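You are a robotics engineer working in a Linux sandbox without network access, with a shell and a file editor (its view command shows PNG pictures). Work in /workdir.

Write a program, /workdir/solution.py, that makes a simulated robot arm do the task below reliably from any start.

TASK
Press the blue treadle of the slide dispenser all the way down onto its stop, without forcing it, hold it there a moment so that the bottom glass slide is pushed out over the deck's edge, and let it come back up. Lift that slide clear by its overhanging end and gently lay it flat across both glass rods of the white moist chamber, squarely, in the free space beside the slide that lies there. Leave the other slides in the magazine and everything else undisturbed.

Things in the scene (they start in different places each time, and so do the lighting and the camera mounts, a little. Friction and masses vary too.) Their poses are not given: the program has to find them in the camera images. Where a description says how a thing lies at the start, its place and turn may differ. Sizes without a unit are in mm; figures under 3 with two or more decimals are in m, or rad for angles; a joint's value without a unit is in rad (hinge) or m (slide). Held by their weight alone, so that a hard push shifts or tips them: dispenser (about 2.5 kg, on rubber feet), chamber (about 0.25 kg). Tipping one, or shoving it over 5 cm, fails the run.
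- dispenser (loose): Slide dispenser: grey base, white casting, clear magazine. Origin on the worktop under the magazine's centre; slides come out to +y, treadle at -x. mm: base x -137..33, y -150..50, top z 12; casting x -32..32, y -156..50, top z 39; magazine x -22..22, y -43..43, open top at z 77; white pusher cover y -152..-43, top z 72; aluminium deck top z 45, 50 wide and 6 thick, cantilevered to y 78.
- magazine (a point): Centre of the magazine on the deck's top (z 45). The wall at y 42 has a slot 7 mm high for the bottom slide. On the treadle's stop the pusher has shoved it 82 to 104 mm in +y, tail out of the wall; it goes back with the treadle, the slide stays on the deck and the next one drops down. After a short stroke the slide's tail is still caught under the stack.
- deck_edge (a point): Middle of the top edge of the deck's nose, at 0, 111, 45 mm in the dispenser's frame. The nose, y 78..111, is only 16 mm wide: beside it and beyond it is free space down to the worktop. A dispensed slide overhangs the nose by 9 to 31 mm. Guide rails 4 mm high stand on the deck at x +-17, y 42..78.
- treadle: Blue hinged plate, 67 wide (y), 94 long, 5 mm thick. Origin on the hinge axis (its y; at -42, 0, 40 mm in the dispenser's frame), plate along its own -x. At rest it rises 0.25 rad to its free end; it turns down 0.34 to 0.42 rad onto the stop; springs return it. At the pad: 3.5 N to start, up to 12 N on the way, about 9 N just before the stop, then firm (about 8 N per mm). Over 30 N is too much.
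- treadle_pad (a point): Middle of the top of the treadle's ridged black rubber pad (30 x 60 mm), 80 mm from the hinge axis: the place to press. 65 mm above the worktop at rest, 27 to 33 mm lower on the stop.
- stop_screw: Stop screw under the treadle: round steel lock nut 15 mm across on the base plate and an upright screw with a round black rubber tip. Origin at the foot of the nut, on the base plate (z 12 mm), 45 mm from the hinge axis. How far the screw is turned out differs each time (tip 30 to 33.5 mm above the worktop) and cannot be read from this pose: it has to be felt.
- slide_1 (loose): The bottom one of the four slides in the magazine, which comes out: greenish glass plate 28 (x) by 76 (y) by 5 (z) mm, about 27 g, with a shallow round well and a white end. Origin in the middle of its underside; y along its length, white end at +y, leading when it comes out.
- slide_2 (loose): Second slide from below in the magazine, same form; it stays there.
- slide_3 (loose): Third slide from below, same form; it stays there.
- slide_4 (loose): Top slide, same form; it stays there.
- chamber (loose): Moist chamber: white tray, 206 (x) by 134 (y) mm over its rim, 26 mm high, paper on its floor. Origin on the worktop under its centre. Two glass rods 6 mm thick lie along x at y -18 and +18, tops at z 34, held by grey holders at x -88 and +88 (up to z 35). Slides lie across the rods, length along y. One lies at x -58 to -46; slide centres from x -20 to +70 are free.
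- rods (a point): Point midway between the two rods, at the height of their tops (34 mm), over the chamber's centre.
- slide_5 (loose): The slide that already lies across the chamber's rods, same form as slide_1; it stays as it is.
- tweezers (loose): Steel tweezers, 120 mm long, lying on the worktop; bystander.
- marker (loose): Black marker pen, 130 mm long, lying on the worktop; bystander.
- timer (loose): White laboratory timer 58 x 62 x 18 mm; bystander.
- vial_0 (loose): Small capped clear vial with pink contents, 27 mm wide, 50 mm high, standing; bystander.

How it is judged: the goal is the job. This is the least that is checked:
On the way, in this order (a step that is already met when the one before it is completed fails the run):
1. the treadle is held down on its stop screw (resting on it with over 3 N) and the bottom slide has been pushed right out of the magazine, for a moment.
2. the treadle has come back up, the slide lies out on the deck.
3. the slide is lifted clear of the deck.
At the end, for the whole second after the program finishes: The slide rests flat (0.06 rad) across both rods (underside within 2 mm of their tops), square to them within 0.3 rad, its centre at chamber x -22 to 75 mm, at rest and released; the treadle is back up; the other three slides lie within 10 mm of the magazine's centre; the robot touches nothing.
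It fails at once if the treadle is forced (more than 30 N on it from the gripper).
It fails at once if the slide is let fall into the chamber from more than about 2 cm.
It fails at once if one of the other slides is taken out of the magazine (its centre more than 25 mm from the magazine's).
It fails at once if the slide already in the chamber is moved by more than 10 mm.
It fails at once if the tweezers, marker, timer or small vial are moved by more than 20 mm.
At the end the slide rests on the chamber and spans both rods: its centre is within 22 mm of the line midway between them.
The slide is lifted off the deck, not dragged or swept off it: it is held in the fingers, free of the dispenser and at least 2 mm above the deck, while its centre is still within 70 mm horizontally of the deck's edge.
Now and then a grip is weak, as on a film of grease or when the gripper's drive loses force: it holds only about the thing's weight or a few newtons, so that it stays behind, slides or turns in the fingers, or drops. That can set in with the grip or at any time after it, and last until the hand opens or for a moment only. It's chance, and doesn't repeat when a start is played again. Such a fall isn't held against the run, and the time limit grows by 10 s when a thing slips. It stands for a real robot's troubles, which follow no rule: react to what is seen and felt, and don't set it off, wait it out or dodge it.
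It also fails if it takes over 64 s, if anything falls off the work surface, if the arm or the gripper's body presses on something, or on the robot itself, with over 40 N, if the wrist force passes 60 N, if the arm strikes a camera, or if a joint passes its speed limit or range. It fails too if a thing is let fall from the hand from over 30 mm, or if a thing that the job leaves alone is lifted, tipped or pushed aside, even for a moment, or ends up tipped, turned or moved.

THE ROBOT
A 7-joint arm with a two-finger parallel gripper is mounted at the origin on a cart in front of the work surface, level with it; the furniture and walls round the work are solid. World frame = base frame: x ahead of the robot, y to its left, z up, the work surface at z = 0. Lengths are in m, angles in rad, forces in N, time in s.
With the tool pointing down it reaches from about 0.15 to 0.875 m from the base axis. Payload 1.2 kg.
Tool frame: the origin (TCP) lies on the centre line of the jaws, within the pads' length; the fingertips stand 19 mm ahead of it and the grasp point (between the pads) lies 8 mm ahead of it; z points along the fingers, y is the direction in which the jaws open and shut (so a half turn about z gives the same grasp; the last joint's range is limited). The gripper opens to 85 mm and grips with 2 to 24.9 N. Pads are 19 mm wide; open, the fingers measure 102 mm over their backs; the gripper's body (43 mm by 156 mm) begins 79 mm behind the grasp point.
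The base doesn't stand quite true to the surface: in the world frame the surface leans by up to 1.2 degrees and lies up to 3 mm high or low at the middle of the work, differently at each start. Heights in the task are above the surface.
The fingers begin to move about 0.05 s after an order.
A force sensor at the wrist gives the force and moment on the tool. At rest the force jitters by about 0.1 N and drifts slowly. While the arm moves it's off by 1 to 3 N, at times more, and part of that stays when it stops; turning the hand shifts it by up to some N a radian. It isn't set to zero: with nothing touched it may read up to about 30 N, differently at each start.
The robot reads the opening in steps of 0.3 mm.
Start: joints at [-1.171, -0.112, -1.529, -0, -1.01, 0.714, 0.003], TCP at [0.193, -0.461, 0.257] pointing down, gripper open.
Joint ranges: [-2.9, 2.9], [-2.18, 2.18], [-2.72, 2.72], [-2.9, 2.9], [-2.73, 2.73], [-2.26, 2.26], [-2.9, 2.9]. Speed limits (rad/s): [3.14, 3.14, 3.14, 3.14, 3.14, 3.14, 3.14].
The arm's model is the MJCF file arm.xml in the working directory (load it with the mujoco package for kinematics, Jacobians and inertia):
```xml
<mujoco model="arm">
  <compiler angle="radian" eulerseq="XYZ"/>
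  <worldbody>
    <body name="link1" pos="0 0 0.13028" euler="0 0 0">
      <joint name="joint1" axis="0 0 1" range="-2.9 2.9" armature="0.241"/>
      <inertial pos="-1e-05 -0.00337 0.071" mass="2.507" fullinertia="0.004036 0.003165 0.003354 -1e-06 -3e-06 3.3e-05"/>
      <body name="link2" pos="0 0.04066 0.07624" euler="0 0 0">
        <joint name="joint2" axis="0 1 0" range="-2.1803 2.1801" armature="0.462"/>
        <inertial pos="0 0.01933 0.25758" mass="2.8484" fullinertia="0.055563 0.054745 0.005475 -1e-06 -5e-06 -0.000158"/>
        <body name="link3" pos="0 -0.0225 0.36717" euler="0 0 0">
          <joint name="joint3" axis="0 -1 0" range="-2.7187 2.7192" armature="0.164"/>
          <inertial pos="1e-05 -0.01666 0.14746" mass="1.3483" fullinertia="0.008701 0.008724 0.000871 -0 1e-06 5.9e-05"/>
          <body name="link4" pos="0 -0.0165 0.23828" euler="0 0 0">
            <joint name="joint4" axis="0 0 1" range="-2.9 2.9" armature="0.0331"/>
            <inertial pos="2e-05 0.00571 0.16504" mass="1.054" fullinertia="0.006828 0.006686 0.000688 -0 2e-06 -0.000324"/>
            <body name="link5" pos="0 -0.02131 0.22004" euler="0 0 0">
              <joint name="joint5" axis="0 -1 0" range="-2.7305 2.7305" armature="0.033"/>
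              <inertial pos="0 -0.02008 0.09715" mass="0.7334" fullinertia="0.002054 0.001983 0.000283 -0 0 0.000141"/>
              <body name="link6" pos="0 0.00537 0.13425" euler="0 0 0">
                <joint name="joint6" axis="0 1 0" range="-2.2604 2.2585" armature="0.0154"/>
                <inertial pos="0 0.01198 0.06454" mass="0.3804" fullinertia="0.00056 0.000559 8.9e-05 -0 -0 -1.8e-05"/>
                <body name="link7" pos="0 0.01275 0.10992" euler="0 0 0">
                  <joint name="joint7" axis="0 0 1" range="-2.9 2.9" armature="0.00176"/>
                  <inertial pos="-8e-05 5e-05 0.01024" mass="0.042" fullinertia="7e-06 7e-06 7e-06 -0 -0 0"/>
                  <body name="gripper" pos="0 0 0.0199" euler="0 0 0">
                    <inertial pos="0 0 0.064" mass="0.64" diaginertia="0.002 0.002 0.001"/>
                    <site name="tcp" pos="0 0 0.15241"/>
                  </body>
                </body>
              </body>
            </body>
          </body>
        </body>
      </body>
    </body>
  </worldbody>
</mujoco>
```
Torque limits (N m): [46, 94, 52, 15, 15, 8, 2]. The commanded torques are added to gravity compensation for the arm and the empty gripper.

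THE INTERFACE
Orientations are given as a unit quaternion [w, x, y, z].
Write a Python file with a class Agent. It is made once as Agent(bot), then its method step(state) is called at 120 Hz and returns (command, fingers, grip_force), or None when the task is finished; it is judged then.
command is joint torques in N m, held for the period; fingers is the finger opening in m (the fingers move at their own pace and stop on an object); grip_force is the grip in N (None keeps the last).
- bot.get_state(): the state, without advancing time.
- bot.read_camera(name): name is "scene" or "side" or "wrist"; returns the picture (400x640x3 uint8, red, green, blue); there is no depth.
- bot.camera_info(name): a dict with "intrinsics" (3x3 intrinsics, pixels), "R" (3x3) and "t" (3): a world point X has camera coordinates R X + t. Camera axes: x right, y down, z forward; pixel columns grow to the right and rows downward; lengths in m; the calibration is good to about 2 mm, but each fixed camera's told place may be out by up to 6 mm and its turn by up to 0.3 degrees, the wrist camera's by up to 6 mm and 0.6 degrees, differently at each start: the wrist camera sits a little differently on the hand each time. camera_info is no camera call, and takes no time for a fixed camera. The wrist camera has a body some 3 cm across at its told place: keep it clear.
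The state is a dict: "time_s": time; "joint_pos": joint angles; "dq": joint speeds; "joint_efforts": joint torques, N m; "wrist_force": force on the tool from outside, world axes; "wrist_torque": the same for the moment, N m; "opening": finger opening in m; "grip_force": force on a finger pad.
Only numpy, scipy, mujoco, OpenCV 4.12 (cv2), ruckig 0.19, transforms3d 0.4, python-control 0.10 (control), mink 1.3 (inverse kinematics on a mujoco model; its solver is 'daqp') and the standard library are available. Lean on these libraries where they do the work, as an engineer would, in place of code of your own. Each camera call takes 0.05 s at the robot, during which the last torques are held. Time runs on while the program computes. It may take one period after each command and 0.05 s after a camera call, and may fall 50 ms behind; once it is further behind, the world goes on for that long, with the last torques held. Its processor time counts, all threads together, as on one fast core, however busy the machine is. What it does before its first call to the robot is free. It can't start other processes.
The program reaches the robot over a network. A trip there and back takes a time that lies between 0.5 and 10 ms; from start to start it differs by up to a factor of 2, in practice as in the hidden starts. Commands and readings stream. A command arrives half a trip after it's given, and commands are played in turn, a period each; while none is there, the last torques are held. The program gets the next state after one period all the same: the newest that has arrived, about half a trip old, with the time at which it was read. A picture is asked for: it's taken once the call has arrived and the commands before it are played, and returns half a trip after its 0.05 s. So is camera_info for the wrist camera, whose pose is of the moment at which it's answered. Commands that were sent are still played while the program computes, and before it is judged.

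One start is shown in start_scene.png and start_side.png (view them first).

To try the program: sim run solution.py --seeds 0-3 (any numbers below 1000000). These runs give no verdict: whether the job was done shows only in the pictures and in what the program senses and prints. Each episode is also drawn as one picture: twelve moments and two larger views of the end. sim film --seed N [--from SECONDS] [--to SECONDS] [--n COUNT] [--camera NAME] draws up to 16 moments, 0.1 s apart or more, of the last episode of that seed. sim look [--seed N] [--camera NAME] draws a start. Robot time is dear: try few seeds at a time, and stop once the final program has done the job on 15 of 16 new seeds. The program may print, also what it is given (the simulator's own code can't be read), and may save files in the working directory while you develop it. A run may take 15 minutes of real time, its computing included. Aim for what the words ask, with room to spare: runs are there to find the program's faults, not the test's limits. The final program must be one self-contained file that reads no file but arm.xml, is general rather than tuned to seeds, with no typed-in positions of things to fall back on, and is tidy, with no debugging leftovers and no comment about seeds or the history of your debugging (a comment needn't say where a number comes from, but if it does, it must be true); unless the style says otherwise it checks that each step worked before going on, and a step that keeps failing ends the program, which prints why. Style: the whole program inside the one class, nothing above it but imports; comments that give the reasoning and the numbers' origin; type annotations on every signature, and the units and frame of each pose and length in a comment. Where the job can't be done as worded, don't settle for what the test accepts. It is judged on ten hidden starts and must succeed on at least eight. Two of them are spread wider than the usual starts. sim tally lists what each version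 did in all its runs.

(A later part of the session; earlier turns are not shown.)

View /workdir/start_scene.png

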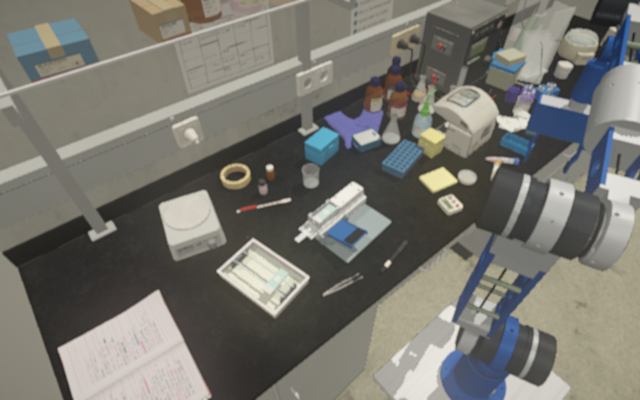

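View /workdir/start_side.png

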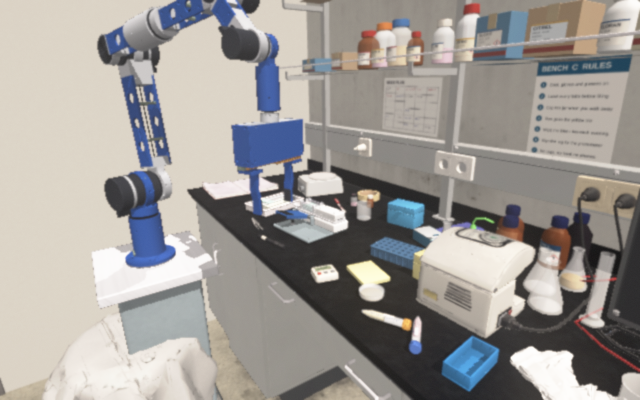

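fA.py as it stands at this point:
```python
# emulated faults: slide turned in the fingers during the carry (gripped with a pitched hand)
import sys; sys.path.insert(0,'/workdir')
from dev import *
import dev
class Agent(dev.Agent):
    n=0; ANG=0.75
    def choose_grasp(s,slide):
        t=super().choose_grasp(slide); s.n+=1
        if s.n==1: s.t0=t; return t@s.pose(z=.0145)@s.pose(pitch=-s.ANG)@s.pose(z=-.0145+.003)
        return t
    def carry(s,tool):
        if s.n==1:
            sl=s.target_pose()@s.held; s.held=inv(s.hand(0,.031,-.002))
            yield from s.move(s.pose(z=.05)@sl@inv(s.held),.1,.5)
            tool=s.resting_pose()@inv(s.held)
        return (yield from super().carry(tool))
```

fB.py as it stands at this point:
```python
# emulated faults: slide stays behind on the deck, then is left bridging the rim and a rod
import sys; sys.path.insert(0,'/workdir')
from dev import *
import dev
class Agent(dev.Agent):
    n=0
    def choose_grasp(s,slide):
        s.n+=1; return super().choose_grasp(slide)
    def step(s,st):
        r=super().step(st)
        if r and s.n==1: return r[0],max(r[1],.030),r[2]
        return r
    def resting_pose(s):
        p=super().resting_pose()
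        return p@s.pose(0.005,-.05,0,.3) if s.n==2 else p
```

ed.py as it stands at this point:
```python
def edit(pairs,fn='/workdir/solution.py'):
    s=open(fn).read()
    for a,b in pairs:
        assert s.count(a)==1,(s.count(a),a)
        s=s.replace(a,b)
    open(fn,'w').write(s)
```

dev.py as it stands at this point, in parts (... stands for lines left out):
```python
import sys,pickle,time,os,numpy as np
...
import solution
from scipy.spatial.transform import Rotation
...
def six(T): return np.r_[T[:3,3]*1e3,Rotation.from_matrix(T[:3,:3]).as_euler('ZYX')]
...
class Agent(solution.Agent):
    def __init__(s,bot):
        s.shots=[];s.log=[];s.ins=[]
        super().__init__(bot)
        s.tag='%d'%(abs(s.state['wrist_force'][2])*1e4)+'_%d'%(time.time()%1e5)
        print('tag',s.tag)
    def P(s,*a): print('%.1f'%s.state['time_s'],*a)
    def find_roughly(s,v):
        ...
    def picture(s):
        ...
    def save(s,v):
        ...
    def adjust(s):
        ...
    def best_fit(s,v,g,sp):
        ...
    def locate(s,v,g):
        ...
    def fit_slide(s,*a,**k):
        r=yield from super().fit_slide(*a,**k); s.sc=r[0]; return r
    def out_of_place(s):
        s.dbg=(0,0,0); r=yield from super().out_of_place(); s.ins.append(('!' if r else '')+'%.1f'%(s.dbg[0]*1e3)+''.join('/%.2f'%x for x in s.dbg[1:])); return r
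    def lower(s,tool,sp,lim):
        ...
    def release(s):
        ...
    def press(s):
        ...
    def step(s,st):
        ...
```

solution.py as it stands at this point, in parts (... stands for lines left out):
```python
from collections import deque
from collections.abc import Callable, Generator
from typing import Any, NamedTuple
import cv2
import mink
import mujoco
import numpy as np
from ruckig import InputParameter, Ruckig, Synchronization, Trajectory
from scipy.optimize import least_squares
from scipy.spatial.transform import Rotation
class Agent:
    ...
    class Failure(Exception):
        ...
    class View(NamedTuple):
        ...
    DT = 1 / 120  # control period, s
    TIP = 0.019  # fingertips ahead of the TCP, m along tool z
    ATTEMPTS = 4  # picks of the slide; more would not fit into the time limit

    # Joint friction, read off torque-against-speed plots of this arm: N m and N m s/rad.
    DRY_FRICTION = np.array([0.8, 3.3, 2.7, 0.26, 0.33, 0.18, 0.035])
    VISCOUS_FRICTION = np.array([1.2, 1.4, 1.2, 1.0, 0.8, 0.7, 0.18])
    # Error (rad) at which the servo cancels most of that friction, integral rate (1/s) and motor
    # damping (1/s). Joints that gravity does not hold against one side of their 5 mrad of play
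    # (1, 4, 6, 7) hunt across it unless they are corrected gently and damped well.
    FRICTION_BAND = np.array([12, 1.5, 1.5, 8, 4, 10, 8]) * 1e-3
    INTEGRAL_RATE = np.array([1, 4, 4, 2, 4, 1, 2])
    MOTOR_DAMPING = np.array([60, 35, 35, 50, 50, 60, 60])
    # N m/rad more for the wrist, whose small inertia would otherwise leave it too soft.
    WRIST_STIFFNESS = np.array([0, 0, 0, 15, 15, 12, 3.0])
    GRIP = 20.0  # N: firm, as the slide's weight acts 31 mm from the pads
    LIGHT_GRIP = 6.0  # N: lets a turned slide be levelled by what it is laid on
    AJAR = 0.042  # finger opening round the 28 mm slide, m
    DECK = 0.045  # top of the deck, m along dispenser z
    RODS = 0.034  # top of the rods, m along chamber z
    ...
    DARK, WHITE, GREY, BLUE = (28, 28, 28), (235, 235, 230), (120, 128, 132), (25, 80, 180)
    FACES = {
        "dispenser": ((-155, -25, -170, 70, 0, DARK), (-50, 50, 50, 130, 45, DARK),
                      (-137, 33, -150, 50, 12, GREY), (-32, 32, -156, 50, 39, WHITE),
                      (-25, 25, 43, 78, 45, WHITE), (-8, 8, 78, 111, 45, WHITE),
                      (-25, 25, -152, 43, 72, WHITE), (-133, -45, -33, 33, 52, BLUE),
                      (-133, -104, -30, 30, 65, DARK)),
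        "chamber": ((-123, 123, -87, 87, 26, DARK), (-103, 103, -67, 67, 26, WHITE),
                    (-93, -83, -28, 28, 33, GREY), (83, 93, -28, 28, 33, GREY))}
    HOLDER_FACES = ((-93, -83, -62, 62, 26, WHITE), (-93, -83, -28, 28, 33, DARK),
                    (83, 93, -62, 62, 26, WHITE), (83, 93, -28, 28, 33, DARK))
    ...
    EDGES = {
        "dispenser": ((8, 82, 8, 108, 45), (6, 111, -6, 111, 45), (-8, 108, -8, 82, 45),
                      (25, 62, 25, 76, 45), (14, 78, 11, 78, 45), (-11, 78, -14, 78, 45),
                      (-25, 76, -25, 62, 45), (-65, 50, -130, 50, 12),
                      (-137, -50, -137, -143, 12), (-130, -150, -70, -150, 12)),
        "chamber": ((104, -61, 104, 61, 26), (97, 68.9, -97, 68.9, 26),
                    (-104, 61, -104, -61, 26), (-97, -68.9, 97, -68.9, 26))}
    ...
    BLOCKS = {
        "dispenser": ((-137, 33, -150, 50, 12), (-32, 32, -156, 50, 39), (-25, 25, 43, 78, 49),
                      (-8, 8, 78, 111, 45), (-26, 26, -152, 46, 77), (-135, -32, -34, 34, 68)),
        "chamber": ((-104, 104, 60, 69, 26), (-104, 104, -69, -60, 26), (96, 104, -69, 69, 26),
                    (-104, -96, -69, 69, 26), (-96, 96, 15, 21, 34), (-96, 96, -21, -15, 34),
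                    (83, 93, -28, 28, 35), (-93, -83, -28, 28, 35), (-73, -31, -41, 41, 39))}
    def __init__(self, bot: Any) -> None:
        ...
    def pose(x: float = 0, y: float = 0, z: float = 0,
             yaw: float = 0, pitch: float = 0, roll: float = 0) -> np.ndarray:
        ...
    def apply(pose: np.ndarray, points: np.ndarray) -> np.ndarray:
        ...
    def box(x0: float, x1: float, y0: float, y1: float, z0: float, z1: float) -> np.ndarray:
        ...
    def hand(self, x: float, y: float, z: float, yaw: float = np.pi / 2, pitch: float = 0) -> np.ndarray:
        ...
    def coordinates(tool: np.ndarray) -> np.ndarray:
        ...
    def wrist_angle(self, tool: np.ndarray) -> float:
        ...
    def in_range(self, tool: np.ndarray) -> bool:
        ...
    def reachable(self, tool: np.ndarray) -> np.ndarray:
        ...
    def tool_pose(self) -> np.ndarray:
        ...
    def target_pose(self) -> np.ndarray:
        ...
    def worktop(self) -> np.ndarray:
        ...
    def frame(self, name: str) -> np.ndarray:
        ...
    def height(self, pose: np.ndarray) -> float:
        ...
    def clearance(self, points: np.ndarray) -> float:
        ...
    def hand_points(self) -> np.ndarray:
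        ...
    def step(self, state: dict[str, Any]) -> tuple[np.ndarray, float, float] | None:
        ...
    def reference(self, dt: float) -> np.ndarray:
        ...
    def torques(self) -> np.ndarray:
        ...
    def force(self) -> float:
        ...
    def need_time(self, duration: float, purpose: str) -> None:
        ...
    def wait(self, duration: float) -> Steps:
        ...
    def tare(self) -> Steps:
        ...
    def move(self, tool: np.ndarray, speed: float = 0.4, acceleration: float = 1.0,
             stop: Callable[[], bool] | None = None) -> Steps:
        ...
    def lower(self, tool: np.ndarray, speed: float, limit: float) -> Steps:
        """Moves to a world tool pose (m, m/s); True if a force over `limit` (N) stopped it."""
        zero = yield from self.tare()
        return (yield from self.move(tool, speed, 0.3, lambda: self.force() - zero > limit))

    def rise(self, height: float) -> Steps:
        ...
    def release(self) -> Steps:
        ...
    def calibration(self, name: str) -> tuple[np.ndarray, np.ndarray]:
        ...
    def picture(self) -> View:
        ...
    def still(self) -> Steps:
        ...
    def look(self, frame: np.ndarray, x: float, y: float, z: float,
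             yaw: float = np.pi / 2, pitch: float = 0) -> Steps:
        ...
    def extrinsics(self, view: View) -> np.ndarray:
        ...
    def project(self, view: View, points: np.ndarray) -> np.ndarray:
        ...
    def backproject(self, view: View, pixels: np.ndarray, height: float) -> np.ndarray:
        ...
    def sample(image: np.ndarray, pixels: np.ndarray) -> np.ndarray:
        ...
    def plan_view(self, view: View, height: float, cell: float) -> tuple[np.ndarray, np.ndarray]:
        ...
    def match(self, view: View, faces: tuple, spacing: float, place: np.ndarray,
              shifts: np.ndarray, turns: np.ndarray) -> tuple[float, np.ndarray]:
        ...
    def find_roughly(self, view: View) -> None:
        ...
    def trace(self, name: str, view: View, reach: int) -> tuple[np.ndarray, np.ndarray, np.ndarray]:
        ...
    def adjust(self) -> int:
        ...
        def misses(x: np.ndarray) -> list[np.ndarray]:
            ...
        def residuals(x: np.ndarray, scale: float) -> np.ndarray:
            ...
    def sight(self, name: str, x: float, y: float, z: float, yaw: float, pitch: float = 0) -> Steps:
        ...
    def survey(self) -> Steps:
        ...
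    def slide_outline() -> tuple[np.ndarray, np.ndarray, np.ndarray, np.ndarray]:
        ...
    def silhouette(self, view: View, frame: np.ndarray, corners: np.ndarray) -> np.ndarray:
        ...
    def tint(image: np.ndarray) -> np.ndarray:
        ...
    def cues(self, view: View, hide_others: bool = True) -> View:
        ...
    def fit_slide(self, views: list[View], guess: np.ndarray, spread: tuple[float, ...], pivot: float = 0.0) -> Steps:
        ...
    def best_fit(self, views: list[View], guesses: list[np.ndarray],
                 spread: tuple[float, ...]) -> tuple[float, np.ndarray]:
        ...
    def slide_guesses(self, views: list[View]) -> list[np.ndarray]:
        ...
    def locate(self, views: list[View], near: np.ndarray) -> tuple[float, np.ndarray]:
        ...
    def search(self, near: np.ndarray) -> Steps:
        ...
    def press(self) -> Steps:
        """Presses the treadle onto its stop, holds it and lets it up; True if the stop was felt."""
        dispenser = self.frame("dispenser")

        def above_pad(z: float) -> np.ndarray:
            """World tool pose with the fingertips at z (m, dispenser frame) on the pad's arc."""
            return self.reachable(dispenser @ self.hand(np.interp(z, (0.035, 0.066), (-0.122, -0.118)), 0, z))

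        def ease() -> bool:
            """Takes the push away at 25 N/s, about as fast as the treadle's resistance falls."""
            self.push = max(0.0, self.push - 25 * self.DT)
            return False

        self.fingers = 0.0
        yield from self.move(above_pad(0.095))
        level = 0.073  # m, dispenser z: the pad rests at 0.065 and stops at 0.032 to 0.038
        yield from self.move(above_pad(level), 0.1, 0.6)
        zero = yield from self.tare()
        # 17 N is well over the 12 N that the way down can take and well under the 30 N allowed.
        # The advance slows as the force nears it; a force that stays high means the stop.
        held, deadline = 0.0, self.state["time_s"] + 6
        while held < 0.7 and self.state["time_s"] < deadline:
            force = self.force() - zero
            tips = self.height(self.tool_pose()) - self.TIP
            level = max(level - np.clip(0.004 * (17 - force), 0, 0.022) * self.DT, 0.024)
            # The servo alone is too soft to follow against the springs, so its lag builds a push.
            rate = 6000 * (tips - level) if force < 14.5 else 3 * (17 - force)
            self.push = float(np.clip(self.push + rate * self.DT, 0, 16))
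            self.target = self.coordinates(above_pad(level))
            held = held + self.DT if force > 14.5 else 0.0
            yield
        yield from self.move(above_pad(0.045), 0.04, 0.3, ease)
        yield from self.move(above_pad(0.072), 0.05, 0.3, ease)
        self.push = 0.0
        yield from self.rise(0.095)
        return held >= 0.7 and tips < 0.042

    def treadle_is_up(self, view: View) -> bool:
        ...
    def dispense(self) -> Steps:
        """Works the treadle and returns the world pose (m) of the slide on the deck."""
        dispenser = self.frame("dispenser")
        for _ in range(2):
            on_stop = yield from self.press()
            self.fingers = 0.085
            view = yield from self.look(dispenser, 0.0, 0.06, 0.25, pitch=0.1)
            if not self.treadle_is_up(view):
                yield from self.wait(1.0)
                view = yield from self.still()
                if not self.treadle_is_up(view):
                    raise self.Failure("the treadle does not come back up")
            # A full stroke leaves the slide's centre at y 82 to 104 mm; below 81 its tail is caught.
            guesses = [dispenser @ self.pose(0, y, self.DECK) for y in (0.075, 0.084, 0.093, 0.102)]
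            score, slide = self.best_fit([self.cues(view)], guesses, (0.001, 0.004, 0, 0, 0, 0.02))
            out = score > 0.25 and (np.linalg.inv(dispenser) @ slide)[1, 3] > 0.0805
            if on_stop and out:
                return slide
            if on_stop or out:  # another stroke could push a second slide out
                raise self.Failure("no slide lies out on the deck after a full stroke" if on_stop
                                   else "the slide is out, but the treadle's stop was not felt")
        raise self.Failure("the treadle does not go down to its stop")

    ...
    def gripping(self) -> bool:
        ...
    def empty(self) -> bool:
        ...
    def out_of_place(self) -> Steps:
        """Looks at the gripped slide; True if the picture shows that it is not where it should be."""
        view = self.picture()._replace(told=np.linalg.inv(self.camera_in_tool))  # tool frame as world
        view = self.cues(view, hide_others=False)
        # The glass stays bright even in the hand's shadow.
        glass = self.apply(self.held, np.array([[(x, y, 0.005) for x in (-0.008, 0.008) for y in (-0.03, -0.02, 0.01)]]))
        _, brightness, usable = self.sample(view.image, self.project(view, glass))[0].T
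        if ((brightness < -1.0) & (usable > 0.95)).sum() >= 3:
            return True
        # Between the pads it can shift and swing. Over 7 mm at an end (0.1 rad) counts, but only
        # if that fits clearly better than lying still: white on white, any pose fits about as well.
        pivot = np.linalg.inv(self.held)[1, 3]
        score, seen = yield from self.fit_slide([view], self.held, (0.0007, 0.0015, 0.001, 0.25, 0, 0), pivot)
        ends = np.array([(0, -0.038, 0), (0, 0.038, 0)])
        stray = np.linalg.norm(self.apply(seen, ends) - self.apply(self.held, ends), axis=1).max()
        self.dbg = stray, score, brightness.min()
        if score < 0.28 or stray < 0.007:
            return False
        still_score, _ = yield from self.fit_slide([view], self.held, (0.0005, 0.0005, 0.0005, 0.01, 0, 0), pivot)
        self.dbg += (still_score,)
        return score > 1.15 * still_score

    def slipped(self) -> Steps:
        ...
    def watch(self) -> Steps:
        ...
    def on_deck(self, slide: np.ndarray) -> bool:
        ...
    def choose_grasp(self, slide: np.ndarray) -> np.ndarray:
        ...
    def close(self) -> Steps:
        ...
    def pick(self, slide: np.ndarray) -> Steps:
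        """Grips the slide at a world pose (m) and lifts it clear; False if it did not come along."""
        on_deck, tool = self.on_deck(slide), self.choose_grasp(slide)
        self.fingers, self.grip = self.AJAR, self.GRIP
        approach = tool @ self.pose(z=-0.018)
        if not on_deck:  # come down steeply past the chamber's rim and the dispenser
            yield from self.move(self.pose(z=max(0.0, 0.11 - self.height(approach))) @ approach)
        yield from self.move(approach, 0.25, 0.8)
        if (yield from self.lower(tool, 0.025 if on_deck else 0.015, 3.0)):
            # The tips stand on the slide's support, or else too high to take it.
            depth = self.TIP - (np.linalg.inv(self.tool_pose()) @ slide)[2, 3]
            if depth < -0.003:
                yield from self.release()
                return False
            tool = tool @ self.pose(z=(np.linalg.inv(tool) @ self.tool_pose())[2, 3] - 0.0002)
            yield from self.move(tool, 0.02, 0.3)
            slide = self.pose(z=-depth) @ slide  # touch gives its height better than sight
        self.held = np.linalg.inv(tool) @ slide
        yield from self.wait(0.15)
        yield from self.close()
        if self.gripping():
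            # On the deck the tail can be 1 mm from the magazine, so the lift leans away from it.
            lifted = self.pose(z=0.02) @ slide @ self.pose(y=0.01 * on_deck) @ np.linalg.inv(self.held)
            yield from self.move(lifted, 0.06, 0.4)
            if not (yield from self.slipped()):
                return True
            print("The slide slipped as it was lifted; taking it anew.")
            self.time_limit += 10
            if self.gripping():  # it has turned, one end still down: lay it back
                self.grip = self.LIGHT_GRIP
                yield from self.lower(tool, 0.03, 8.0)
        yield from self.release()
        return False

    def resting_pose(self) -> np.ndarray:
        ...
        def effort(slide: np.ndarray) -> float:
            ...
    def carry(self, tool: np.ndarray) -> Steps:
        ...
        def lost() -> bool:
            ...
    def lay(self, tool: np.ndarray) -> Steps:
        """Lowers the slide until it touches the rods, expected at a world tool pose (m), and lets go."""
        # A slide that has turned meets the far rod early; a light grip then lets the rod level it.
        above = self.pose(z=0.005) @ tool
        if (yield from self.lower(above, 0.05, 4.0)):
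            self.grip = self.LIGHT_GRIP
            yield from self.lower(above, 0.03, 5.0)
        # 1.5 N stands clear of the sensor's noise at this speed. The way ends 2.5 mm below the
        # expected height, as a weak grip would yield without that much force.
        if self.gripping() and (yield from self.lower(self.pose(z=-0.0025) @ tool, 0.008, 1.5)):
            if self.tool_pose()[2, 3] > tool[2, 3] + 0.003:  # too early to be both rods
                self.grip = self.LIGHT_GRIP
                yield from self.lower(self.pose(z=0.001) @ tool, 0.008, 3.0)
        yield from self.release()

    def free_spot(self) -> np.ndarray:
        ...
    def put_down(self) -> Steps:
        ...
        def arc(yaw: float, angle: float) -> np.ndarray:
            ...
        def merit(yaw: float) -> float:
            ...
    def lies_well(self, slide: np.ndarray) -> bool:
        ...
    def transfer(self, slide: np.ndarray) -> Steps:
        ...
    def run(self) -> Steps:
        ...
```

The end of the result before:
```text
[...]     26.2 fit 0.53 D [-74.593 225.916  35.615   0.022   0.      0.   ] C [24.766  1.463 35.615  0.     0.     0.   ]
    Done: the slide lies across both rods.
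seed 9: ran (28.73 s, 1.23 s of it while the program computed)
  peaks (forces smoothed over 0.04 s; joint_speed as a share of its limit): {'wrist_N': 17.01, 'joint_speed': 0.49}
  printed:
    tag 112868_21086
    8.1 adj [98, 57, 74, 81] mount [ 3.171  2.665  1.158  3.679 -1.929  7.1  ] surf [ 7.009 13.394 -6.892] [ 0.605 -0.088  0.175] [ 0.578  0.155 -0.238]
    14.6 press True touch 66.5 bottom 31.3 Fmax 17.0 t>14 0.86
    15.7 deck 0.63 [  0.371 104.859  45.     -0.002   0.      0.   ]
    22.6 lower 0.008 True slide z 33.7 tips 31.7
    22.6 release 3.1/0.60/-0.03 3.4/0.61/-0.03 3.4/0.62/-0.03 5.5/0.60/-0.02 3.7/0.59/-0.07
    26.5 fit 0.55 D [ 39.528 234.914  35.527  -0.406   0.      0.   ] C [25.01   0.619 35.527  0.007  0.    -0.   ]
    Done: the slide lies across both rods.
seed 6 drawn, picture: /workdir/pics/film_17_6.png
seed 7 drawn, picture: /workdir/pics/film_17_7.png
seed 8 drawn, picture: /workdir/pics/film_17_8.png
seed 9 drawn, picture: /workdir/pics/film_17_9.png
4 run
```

```bash
cd /workdir; python ld.py 112868_21086; cat > fC.py <<'E'
# emulated fault: slide left with one end on the chamber floor, leaning on a rod
import sys; sys.path.insert(0,'/workdir')
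from dev import *
import dev
class Agent(dev.Agent):
    n=0
    def resting_pose(s):
        s.n+=1;p=super().resting_pose()
        return p@s.pose(0.0,-.019,0,-.25) if s.n==1 else p
    def lay(s,tool):
        if s.n>1: return (yield from super().lay(tool))
        c=s.frame('chamber')@s.pose(.025,-.018,.035,-.25)
        t=c@s.pose(roll=.66)@s.pose(y=-.006)@inv(s.held)
        yield from s.move(s.pose(z=.03)@t,.1,.4)
        yield from s.lower(t,.02,3)
        yield from s.release()
        s.target=s.target; s.held=inv(s.target_pose())@s.frame('chamber')@s.pose(.02,-.03,.06)
E
sed -i 's/ANG=0.75/ANG=0.85/' fA.py
(sim run fA.py --seeds 10 > a.txt &  sim run fB.py --seeds 11 > b.txt & sim run fC.py --seeds 12 > c.txt & wait); cat a.txt b.txt c.txt
```

View /workdir/pics/film_17_9.png

View /workdir/g.png

```text
seed 10: ran (47.22 s, 2.21 s of it while the program computed)
  peaks (forces smoothed over 0.04 s; joint_speed as a share of its limit): {'wrist_N': 16.3, 'joint_speed': 0.49}
  printed:
    tag 143388_21380
    8.0 adj [98, 57, 74, 81] mount [-2.469  3.85   7.003 -0.237 -7.749  1.499] surf [10.3   13.813  7.551] [ 0.543  0.006 -0.09 ] [ 0.537  0.266 -0.075]
    14.5 press True touch 66.0 bottom 31.4 Fmax 16.8 t>14 0.85
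    15.6 deck 0.80 [  0.397 102.927  45.     -0.005   0.      0.   ]
    The slide slipped on the way; taking it anew.
    27.0 release 1.3/0.72/-0.03 !51.2/0.70/-1.94/0.30 !51.2/0.69/-1.86/0.34
    31.2 fit 0.71 D [-46.554 132.349   1.49    0.021   0.      0.   ] C [ -19.635 -125.315    1.49     0.006    0.       0.   ]
    41.1 lower 0.008 True slide z 36.3 tips 33.3
    41.1 release 1.8/0.88/-0.05 2.5/0.88/-0.05 3.5/0.77/-0.06 5.1/0.72/-0.06 4.2/0.72/-0.06 12.6/0.62/-0.04/0.62 14.8/0.54/-0.05/0.70
    45.1 fit 0.58 D [ -4.046 258.387  35.59    0.016   0.      0.   ] C [24.754  0.073 35.59   0.001  0.     0.   ]
    Done: the slide lies across both rods.
seed 10 drawn, picture: /workdir/pics/film_19_10.png
1 run
seed 11: ran (52.04 s, 3.01 s of it while the program computed)
  peaks (forces smoothed over 0.04 s; joint_speed as a share of its limit): {'wrist_N': 16.88, 'joint_speed': 0.52}
  printed:
    tag 91184_21380
    8.0 adj [100, 53, 75, 82] mount [1.956 5.88  5.069 2.763 3.73  0.018] surf [-7.604 -7.768 -5.66 ] [ 0.606 -0.08  -0.091] [ 0.405  0.272 -0.245]
    14.2 press True touch 67.3 bottom 34.4 Fmax 17.2 t>14 0.87
    15.3 deck 0.76 [ 0.215 96.777 45.    -0.003  0.    -0.   ]
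    The grip is weak; closing the fingers anew.
    The slide slipped as it was lifted; taking it anew.
    21.1 release !24.7/0.32/-0.24/0.17 !20.2/0.34/-0.24/0.24
    25.0 fit 0.67 D [ 0.32  96.746 46.009 -0.019  0.     0.   ] C [ 265.679 -196.656   46.009    0.136    0.       0.   ]
    33.5 lower 0.008 True slide z 36.1 tips 34.1
    33.5 release 1.8/0.77/-0.03 1.0/0.77/-0.03 0.7/0.84/-0.03 0.9/0.81/-0.02 0.4/0.83/-0.04 1.3/0.70/-0.06
    37.4 fit 0.51 D [-206.601  281.488   29.268    0.154   -0.018    0.215] C [ 32.756 -46.014  29.268   0.309  -0.018   0.215]
    45.7 lower 0.008 True slide z 36.0 tips 36.0
    45.7 release 1.3/0.65/-0.13 2.9/0.65/-0.11 2.8/0.70/-0.06 0.9/0.70/-0.07 2.3/0.73/-0.11
    49.7 fit 0.53 D [-206.781  328.759   34.908   -0.155    0.       0.   ] C [25.292  0.664 34.908  0.     0.    -0.   ]
    Done: the slide lies across both rods.
seed 11 drawn, picture: /workdir/pics/film_20_11.png
1 run
seed 12: ran (44.31 s, 2.4 s of it while the program computed)
  peaks (forces smoothed over 0.04 s; joint_speed as a share of its limit): {'wrist_N': 16.7, 'joint_speed': 0.47}
  printed:
    tag 57094_21384
    8.1 adj [98, 57, 75, 81] mount [ 1.617  0.566 -1.267  2.87  -9.815  1.017] surf [ -5.18  -12.041  -9.795] [ 0.624  0.008 -0.188] [0.5   0.214 0.055]
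    14.5 press True touch 66.2 bottom 32.6 Fmax 17.2 t>14 0.86
    15.6 deck 0.68 [ 0.502 98.55  45.    -0.004  0.     0.   ]
    23.6 release 1.2/0.62/-0.03 1.2/0.68/-0.03 1.0/0.72/-0.03 1.5/0.65/-0.03 1.9/0.47/-0.02
    27.3 fit 0.51 D [-131.416  156.782   28.861    0.156    0.126    0.718] C [ 22.52  -28.827  28.861  -0.087   0.126   0.718]
    37.4 lower 0.008 True slide z 37.1 tips 35.1
    38.0 lower 0.008 False slide z 35.3 tips 33.3
    38.0 release 1.9/0.76/-0.07 3.1/0.78/-0.07 7.1/0.67/-0.06/0.68 2.6/0.73/-0.17 1.8/0.73/-0.07 2.6/0.62/-0.04 2.7/0.61/-0.02
    41.9 fit 0.61 D [-136.663  186.896   35.21     0.249    0.       0.   ] C [24.676  1.665 35.21   0.006  0.     0.   ]
    Done: the slide lies across both rods.
seed 12 drawn, picture: /workdir/pics/film_18_12.png
1 run
```

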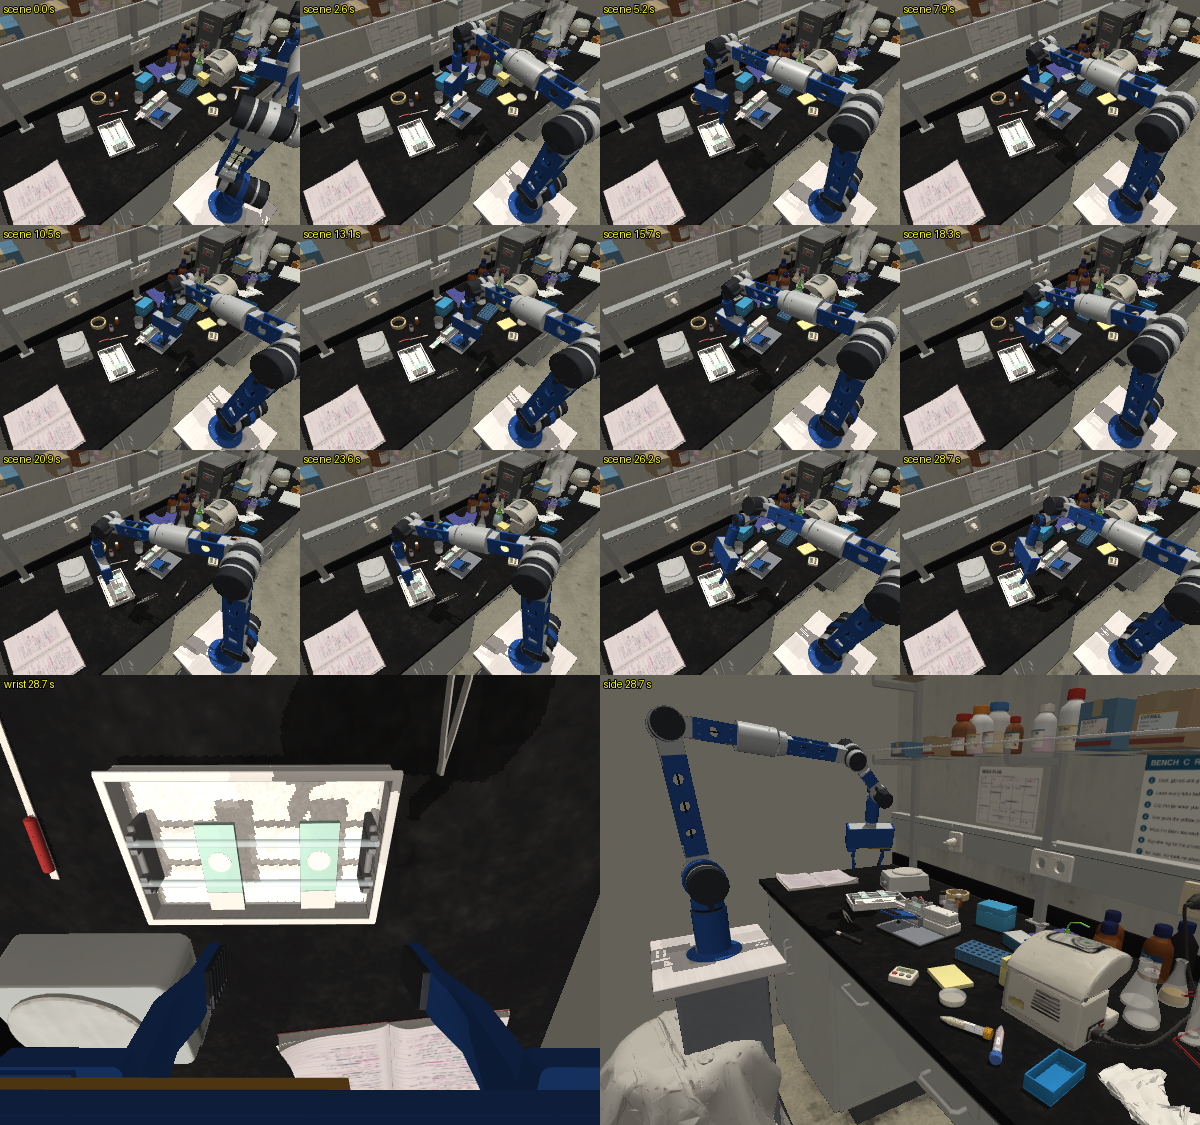

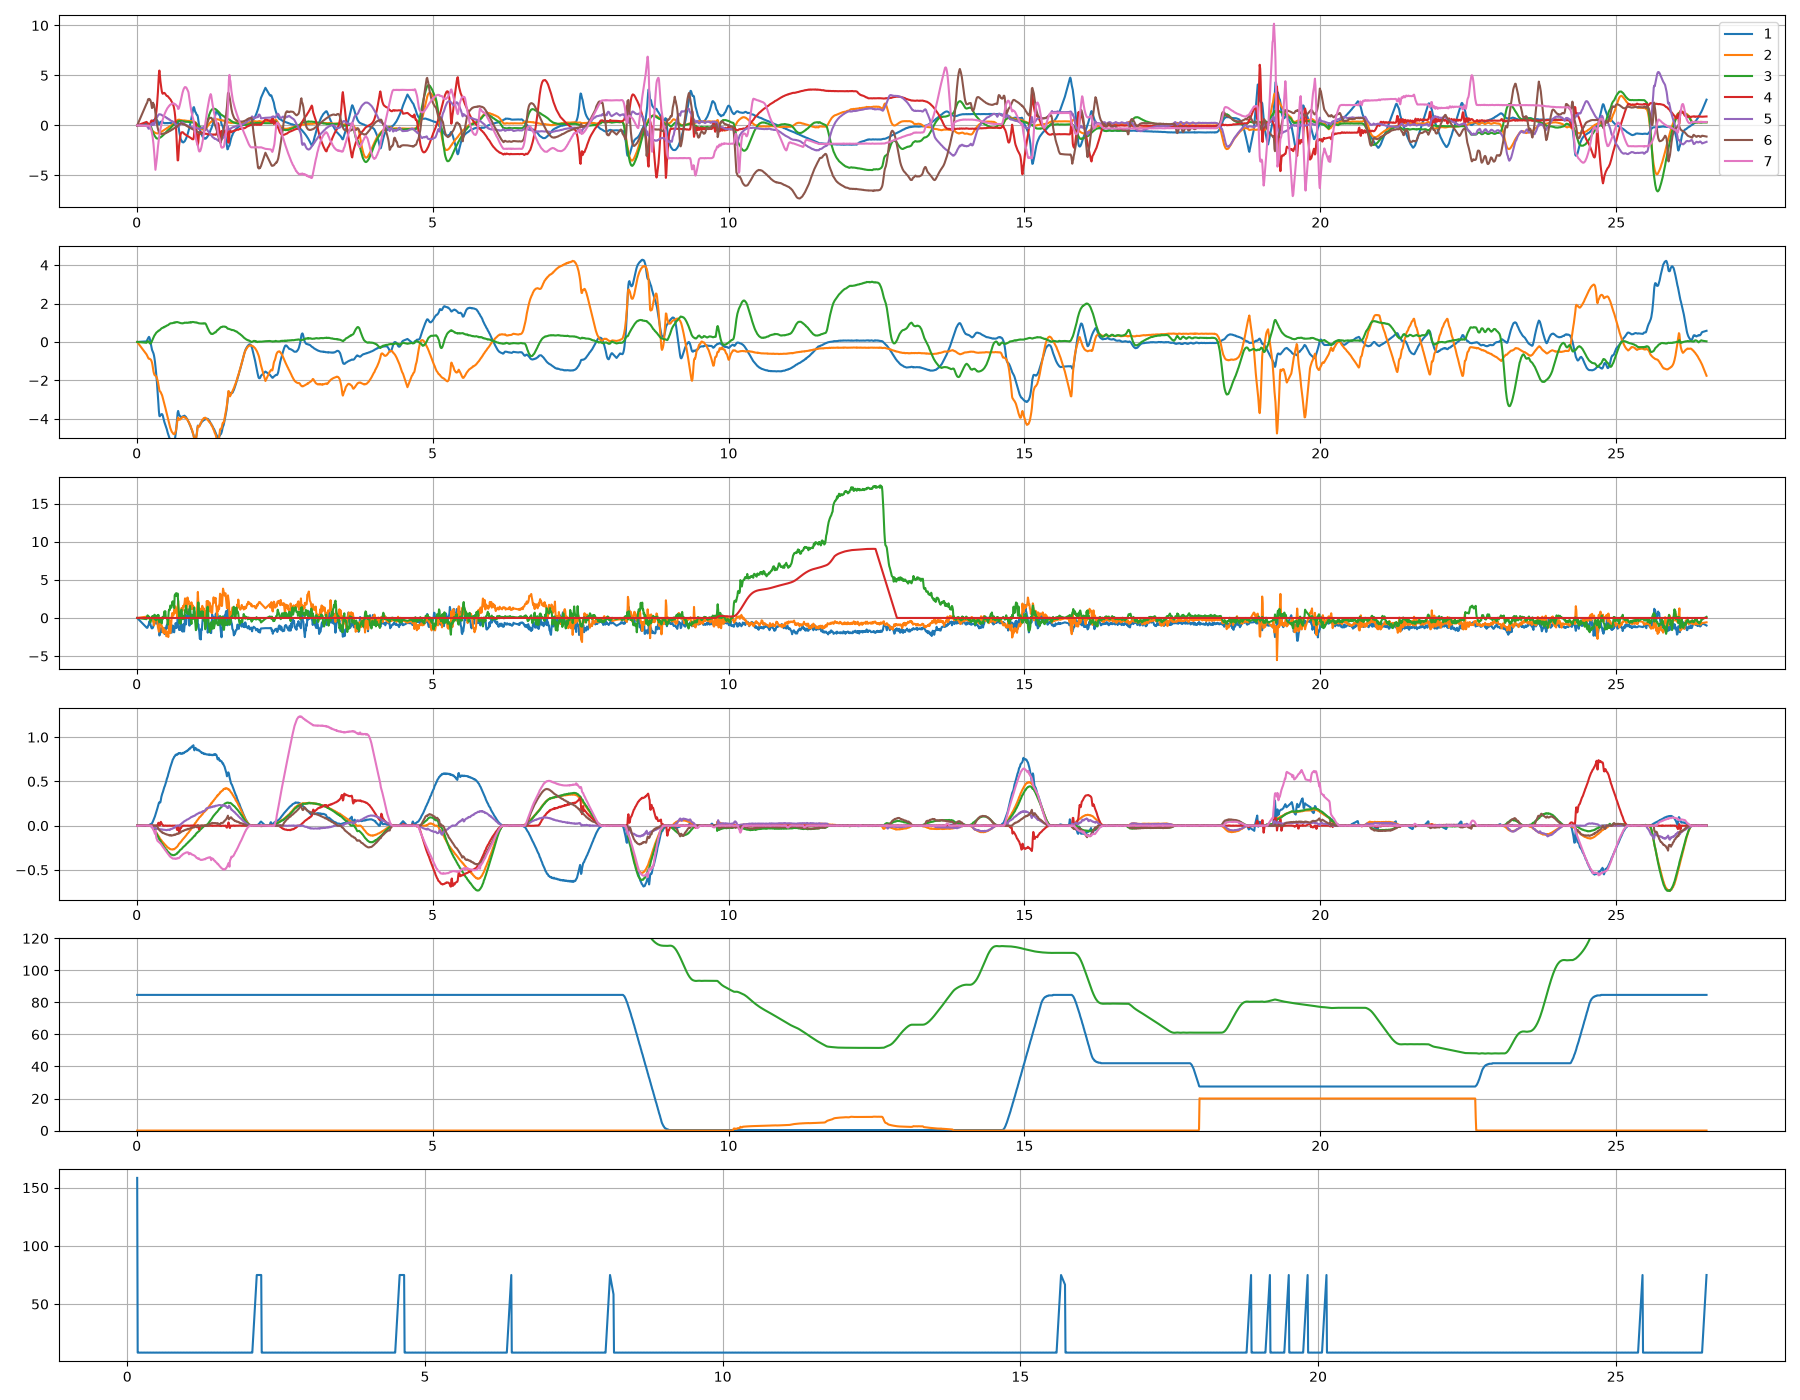

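```bash
cd /workdir; python - <<'E'
from ed import edit
s=open('solution.py').read()
def seg(a,b): i=s.index(a); return s[i:s.index(b,i)]
edit([
("        self.dbg = stray, score, brightness.min()\n",""),("        self.dbg += (still_score,)\n",""),
("if score < 0.28 or stray","if score < 0.22 or stray"),("score > 1.15 * still_score","score > 1.1 * still_score + 0.04"),
("their 5 mrad of play","their 5 to 7 mrad of play"),
('''        dispenser = self.frame("dispenser")

        def above_pad''','''        dispenser = self.frame("dispenser")
        yaw = np.pi / 2 if self.in_range(dispenser @ self.hand(-0.12, 0, 0.065)) else -np.pi / 2

        def above_pad'''),
("return self.reachable(dispenser @ self.hand(np.interp(z, (0.035, 0.066), (-0.122, -0.118)), 0, z))","return dispenser @ self.hand(np.interp(z, (0.035, 0.066), (-0.122, -0.118)), 0, z, yaw)"),
("a force that stays high means the stop.\n        held, deadline = 0.0, self.state[\"time_s\"] + 6","high force without travel means the stop.\n        held, reached, deadline = 0.0, level, self.state[\"time_s\"] + 6"),
("            held = held + self.DT if force > 14.5 else 0.0\n","            held += self.DT\n            if force < 14.5 or tips < reached - 0.001:\n                held, reached = 0.0, tips\n"),
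("return held >= 0.7 and tips < 0.042","return bool(held >= 0.7 and tips < 0.042)"),
("below 81 its tail is caught.","vision may be out by 2 mm."),("[1, 3] > 0.0805","[1, 3] > 0.080"),
(seg('        """Moves to a world tool pose (m, m/s); True if a force',"    def rise"),
'''        """Moves to a world tool pose (m, m/s).

        True if it stopped short, for a force over `limit` (N) or because the slide left the fingers.
        """
        loaded = self.gripping()
        zero = yield from self.tare()
        return (yield from self.move(tool, speed, 0.3,
                                     lambda: self.force() - zero > limit or (loaded and not self.gripping())))

'''),
(seg("            # On the deck the tail can be","            yield from self.move(lifted"),
'''            # On the deck the tail can be 1 mm from the magazine, so the lift leans away from it,
            # but not so far that a slide let slip would topple off the nose (y 111 mm).
            out = (np.linalg.inv(self.frame("dispenser")) @ slide)[1, 3]
            away = np.clip(0.096 - out, 0.002, 0.01) if on_deck else 0.0
            lifted = self.pose(z=0.02) @ slide @ self.pose(y=away) @ np.linalg.inv(self.held)
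'''),
("        if (yield from self.lower(above, 0.05, 4.0)):","        if (yield from self.lower(above, 0.05, 4.0)) and self.gripping():"),
("if self.tool_pose()[2, 3] > tool[2, 3] + 0.003:  #","if self.gripping() and self.tool_pose()[2, 3] > tool[2, 3] + 0.003:  #"),
])
edit([("s.sc=r[0]; return r","s.sc.append(r[0]); return r"),("s.shots=[];","s.sc=[];s.shots=[];"),
("s.dbg=(0,0,0); r=","s.sc=[]; r="),("+'%.1f'%(s.dbg[0]*1e3)+''.join('/%.2f'%x for x in s.dbg[1:])","+'/'.join('%.2f'%x for x in s.sc)")],'dev.py')
E
cat > kin.py <<'E'
import numpy as np,solution,mujoco,sys,io,contextlib
inv=np.linalg.inv
def job(seed):
    r=np.random.default_rng(seed);u=r.uniform
    while True:
        D=np.array([u(.46,.68),u(-.24,.16),u(-.7,.7)]);C=np.array([u(.34,.62),u(.1,.42),u(-.7,.7)])
        nose=D[:2]+.12*np.array([-np.sin(D[2]),np.cos(D[2])])
        if np.linalg.norm(nose-C[:2])>.15 and C[1]-D[1]>.22:break
    st=dict(time_s=0.,joint_pos=np.array([-1.171,-0.112,-1.529,0,-1.01,0.714,0.003]),dq=np.zeros(7),wrist_force=np.zeros(3),opening=.085,grip_force=20)
    class B:
        def get_state(s):return st
        def read_camera(s,n):return None
        def camera_info(s,n):return dict(R=np.eye(3),t=np.zeros(3),intrinsics=np.eye(3))
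    class A(solution.Agent):
        n=0;k=0;ph=''
        def find_roughly(s,v):s.places=dict(dispenser=D,chamber=C)
        def match(s,v,f,sp,p,*a):return 1,p
        def adjust(s):return 99
        def cues(s,v,**k):return v
        def treadle_is_up(s,v):return True
        def best_fit(s,*a):return 1,s.frame('dispenser')@s.pose(0,.09,.045)
        def need_time(s,*a):pass
        def press(s):
            s.ph='press';yield from super().press();s.ph='';return True
        def slipped(s):
            yield
            s.n+=1;return s.n==4 and seed%2==1
        def free_spot(s):return (nose+C[:2])/2
        def locate(s,v,near):
            s.k+=1;s.ph='rec'
            if seed%2==0 or s.k>3:return 1,s.frame('chamber')@s.pose(.025,0,.034)
            if s.k<3:return 0,near
            return 1,s.frame('chamber')@s.pose(.025,0,.03,u(-3,3),u(-.2,.2),u(-.7,.7))
        def choose_grasp(s,sl):
            try:return super().choose_grasp(sl)
            except s.Failure:return s.reachable(sl@s.hand(0,0,0))
    a=A(B());T=np.eye(4);T[:3,3]=(-.0704,.0042,-.1318);T[:3,:3]=[[0,.9638,.2665],[-1,0,0],[0,-.2665,.9638]];a.camera_in_tool=T
    vm=np.zeros(7);qm=np.zeros(7);em=0;sh=1;cl=1;hp=a.hand_points();hp=hp[hp[:,2]<-.02]
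    with contextlib.redirect_stdout(io.StringIO()) as f:
      while a.step(st) is not None:
        q=a.ik.q;vm=np.maximum(vm,abs(q-st['joint_pos'])*120);qm=np.maximum(qm,abs(q))
        st.update(time_s=st['time_s']+1/120,joint_pos=q,opening=max(a.fingers,.028))
        tp=a.tool_pose();st['wrist_force']=np.array([0,0,17.*(a.ph=='press' and tp[2,3]<.054)])
        if not a.parked:em=max(em,abs(tp-a.target_pose()).max())
        for b in (5,6):p=a.data.xpos[b];sh=min(sh,max(.77-p[0],.52-p[2])-.05)
        if a.places and int(st['time_s']*120)%10==0:cl=min(cl,a.clearance(a.apply(tp,hp)))
    return f"{seed} D{D.round(2)} C{C.round(2)} t{st['time_s']:.0f} v{vm.max():.2f}@{vm.argmax()+1} q7 {qm[6]:.2f} q4 {qm[3]:.2f} err {em:.4f} shelf {sh:.3f} body {cl:.3f} {f.getvalue()[-22:-1]}"
if __name__=='__main__':
    from multiprocessing import Pool
    for o in Pool(4).map(job,range(48)):print(o)
E
OMP_NUM_THREADS=1 python kin.py
```

```text
0 D[ 0.6  -0.13 -0.64] C[0.34 0.36 0.58] t28 v1.21@1 q7 2.21 q4 0.40 err 0.0000 shelf 0.059 body 0.021 ies across both rods.
1 D[ 0.64 -0.08  0.07] C[0.35 0.34 0.05] t45 v1.80@7 q7 2.09 q4 0.40 err 0.0000 shelf 0.087 body 0.021 ies across both rods.
2 D[ 0.52 -0.12  0.44] C[0.37 0.29 0.32] t27 v1.99@7 q7 1.97 q4 0.40 err 0.0000 shelf 0.235 body 0.021 ies across both rods.
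3 D[ 0.48 -0.15  0.42] C[ 0.5   0.13 -0.09] t45 v1.73@7 q7 1.87 q4 0.39 err 0.0000 shelf 0.111 body 0.018 ies across both rods.
4 D[ 0.67 -0.04  0.67] C[ 0.36  0.29 -0.17] t27 v1.62@7 q7 2.44 q4 0.40 err 0.0000 shelf 0.103 body 0.021 ies across both rods.
5 D[ 0.55 -0.22 -0.63] C[ 0.62  0.31 -0.37] t46 v1.86@7 q7 2.45 q4 0.58 err 0.0000 shelf 0.029 body 0.021 ies across both rods.
6 D[ 0.58 -0.1  -0.18] C[0.44 0.42 0.19] t28 v1.73@7 q7 2.16 q4 0.39 err 0.0000 shelf 0.118 body 0.021 ies across both rods.
7 D[ 0.52 -0.06  0.01] C[0.49 0.42 0.41] t45 v1.87@7 q7 2.16 q4 0.44 err 0.0000 shelf 0.071 body 0.021 ies across both rods.
8 D[ 0.56 -0.09 -0.55] C[ 0.47  0.18 -0.34] t26 v1.49@7 q7 2.29 q4 0.39 err 0.0000 shelf 0.090 body 0.021 ies across both rods.
9 D[ 0.65 -0.13  0.14] C[0.56 0.33 0.58] t47 v1.69@7 q7 1.86 q4 0.64 err 0.0000 shelf 0.041 body 0.021 ies across both rods.
10 D[ 0.67 -0.16  0.46] C[ 0.38  0.26 -0.51] t28 v1.66@7 q7 2.67 q4 0.40 err 0.0000 shelf 0.102 body 0.021 ies across both rods.
11 D[ 0.48 -0.19  0.63] C[0.51 0.22 0.02] t47 v1.90@7 q7 1.73 q4 0.53 err 0.0000 shelf 0.112 body 0.021 ies across both rods.
12 D[ 0.61 -0.19  0.55] C[0.58 0.1  0.06] t27 v1.67@7 q7 1.74 q4 0.40 err 0.0000 shelf 0.054 body 0.021 ies across both rods.
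13 D[ 0.6  -0.24  0.57] C[0.62 0.19 0.44] t47 v1.94@7 q7 1.84 q4 0.44 err 0.0000 shelf 0.028 body 0.021 ies across both rods.
14 D[ 0.64 -0.1   0.28] C[0.58 0.31 0.07] t27 v1.76@7 q7 2.02 q4 0.40 err 0.0000 shelf 0.054 body 0.021 ies across both rods.
15 D[ 0.62 -0.1  -0.06] C[0.61 0.35 0.48] t46 v1.62@7 q7 1.81 q4 0.67 err 0.0000 shelf 0.029 body 0.021 ies across both rods.
16 D[ 0.58 -0.07 -0.57] C[ 0.44  0.3  -0.67] t27 v1.64@7 q7 2.36 q4 0.40 err 0.0000 shelf 0.076 body 0.021 ies across both rods.
17 D[ 0.65 -0.18  0.08] C[ 0.44  0.17 -0.16] t45 v1.63@7 q7 2.54 q4 0.40 err 0.0000 shelf 0.048 body 0.021 ies across both rods.
18 D[ 0.55  0.05 -0.31] C[0.36 0.41 0.09] t27 v1.78@7 q7 2.34 q4 0.38 err 0.0000 shelf 0.128 body 0.021 ies across both rods.
19 D[ 0.63 -0.02 -0.26] C[ 0.6   0.4  -0.09] t44 v1.72@7 q7 2.31 q4 0.40 err 0.0000 shelf 0.023 body 0.021 ies across both rods.
20 D[ 0.52 -0.06 -0.53] C[ 0.49  0.23 -0.6 ] t26 v1.48@7 q7 2.61 q4 0.40 err 0.0000 shelf 0.127 body 0.021 ies across both rods.
21 D[0.63 0.   0.29] C[0.36 0.3  0.67] t47 v1.88@7 q7 1.89 q4 0.72 err 0.0000 shelf 0.100 body 0.021 ies across both rods.
22 D[ 0.54 -0.16 -0.58] C[0.52 0.25 0.68] t27 v1.54@7 q7 2.11 q4 0.36 err 0.0000 shelf 0.054 body 0.021 ies across both rods.
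23 D[ 0.61  0.02 -0.52] C[0.37 0.31 0.49] t47 v1.53@7 q7 2.49 q4 0.40 err 0.0000 shelf 0.048 body 0.021 ies across both rods.
24 D[ 0.53 -0.08  0.1 ] C[0.48 0.28 0.1 ] t26 v1.81@7 q7 2.04 q4 0.40 err 0.0000 shelf 0.144 body 0.021 ies across both rods.
25 D[ 0.5  -0.24 -0.4 ] C[ 0.44  0.1  -0.43] t44 v1.66@7 q7 2.16 q4 0.49 err 0.0000 shelf 0.080 body 0.021 ies across both rods.
26 D[ 0.57 -0.15 -0.61] C[0.54 0.36 0.07] t28 v1.50@7 q7 2.16 q4 0.39 err 0.0000 shelf 0.076 body 0.021 ies across both rods.
27 D[ 0.61 -0.11 -0.53] C[0.43 0.4  0.41] t45 v1.58@7 q7 2.49 q4 0.40 err 0.0000 shelf 0.048 body 0.021 ies across both rods.
28 D[ 0.64 -0.21  0.65] C[0.44 0.16 0.03] t27 v1.67@7 q7 1.94 q4 0.40 err 0.0000 shelf 0.135 body 0.021 ies across both rods.
29 D[ 0.55 -0.09 -0.67] C[0.41 0.35 0.16] t45 v1.50@7 q7 2.61 q4 0.40 err 0.0000 shelf 0.058 body 0.021 ies across both rods.
30 D[ 0.51 -0.07 -0.57] C[0.51 0.35 0.51] t28 v1.24@7 q7 2.26 q4 0.40 err 0.0000 shelf 0.078 body 0.021 ies across both rods.
31 D[ 0.66 -0.21  0.24] C[ 0.47  0.32 -0.64] t47 v1.73@7 q7 2.34 q4 0.40 err 0.0000 shelf 0.046 body 0.021 ies across both rods.
32 D[ 0.5  -0.01 -0.17] C[0.43 0.32 0.66] t26 v1.65@7 q7 2.03 q4 0.39 err 0.0000 shelf 0.145 body 0.021 ies across both rods.
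33 D[ 0.56 -0.01  0.57] C[ 0.41  0.29 -0.2 ] t51 v1.65@7 q7 2.07 q4 0.43 err 0.0000 shelf 0.116 body 0.021 ies across both rods.
34 D[0.65 0.12 0.03] C[0.61 0.39 0.25] t26 v1.54@7 q7 1.95 q4 0.40 err 0.0000 shelf 0.029 body 0.021 ies across both rods.
35 D[0.56 0.12 0.43] C[ 0.59  0.36 -0.47] t47 v1.46@7 q7 2.15 q4 0.64 err 0.0000 shelf 0.046 body 0.018 ies across both rods.
36 D[ 0.5  -0.08  0.55] C[0.45 0.32 0.02] t27 v1.87@7 q7 2.19 q4 0.40 err 0.0000 shelf 0.182 body 0.021 ies across both rods.
37 D[ 0.68 -0.21 -0.44] C[0.37 0.37 0.28] t46 v1.78@7 q7 2.36 q4 0.40 err 0.0001 shelf 0.047 body 0.021 ies across both rods.
38 D[ 0.57 -0.14  0.31] C[ 0.52  0.4  -0.64] t28 v1.81@7 q7 2.36 q4 0.40 err 0.0000 shelf 0.048 body 0.021 ies across both rods.
39 D[ 0.57 -0.02 -0.51] C[0.43 0.29 0.41] t50 v1.59@7 q7 2.55 q4 0.69 err 0.0001 shelf 0.047 body 0.021 ies across both rods.
40 D[0.62 0.04 0.62] C[0.36 0.32 0.59] t27 v1.79@7 q7 1.77 q4 0.40 err 0.0000 shelf 0.150 body 0.021 ies across both rods.
41 D[ 0.67  0.07 -0.52] C[ 0.57  0.37 -0.21] t48 v1.50@7 q7 2.37 q4 0.40 err 0.0000 shelf -0.002 body 0.021 ies across both rods.
42 D[0.64 0.01 0.36] C[0.44 0.41 0.55] t27 v1.89@7 q7 1.82 q4 0.40 err 0.0000 shelf 0.117 body 0.021 ies across both rods.
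43 D[ 0.6  -0.22 -0.67] C[ 0.57  0.29 -0.39] t45 v1.79@7 q7 2.46 q4 0.40 err 0.0001 shelf 0.025 body 0.021 ies across both rods.
44 D[ 0.49 -0.14 -0.13] C[0.61 0.15 0.5 ] t26 v1.93@7 q7 1.75 q4 0.36 err 0.0000 shelf 0.032 body 0.021 ies across both rods.
45 D[ 0.59 -0.03  0.37] C[0.57 0.26 0.39] t48 v1.73@7 q7 2.08 q4 0.40 err 0.0000 shelf 0.048 body 0.018 ies across both rods.
46 D[ 0.66 -0.21 -0.32] C[ 0.51  0.4  -0.58] t28 v1.82@7 q7 2.80 q4 0.40 err 0.0000 shelf 0.047 body 0.021 ies across both rods.
47 D[ 0.62  0.06 -0.05] C[ 0.37  0.41 -0.25] t49 v1.84@7 q7 2.63 q4 0.40 err 0.0001 shelf 0.065 body 0.021 ies across both rods.
```

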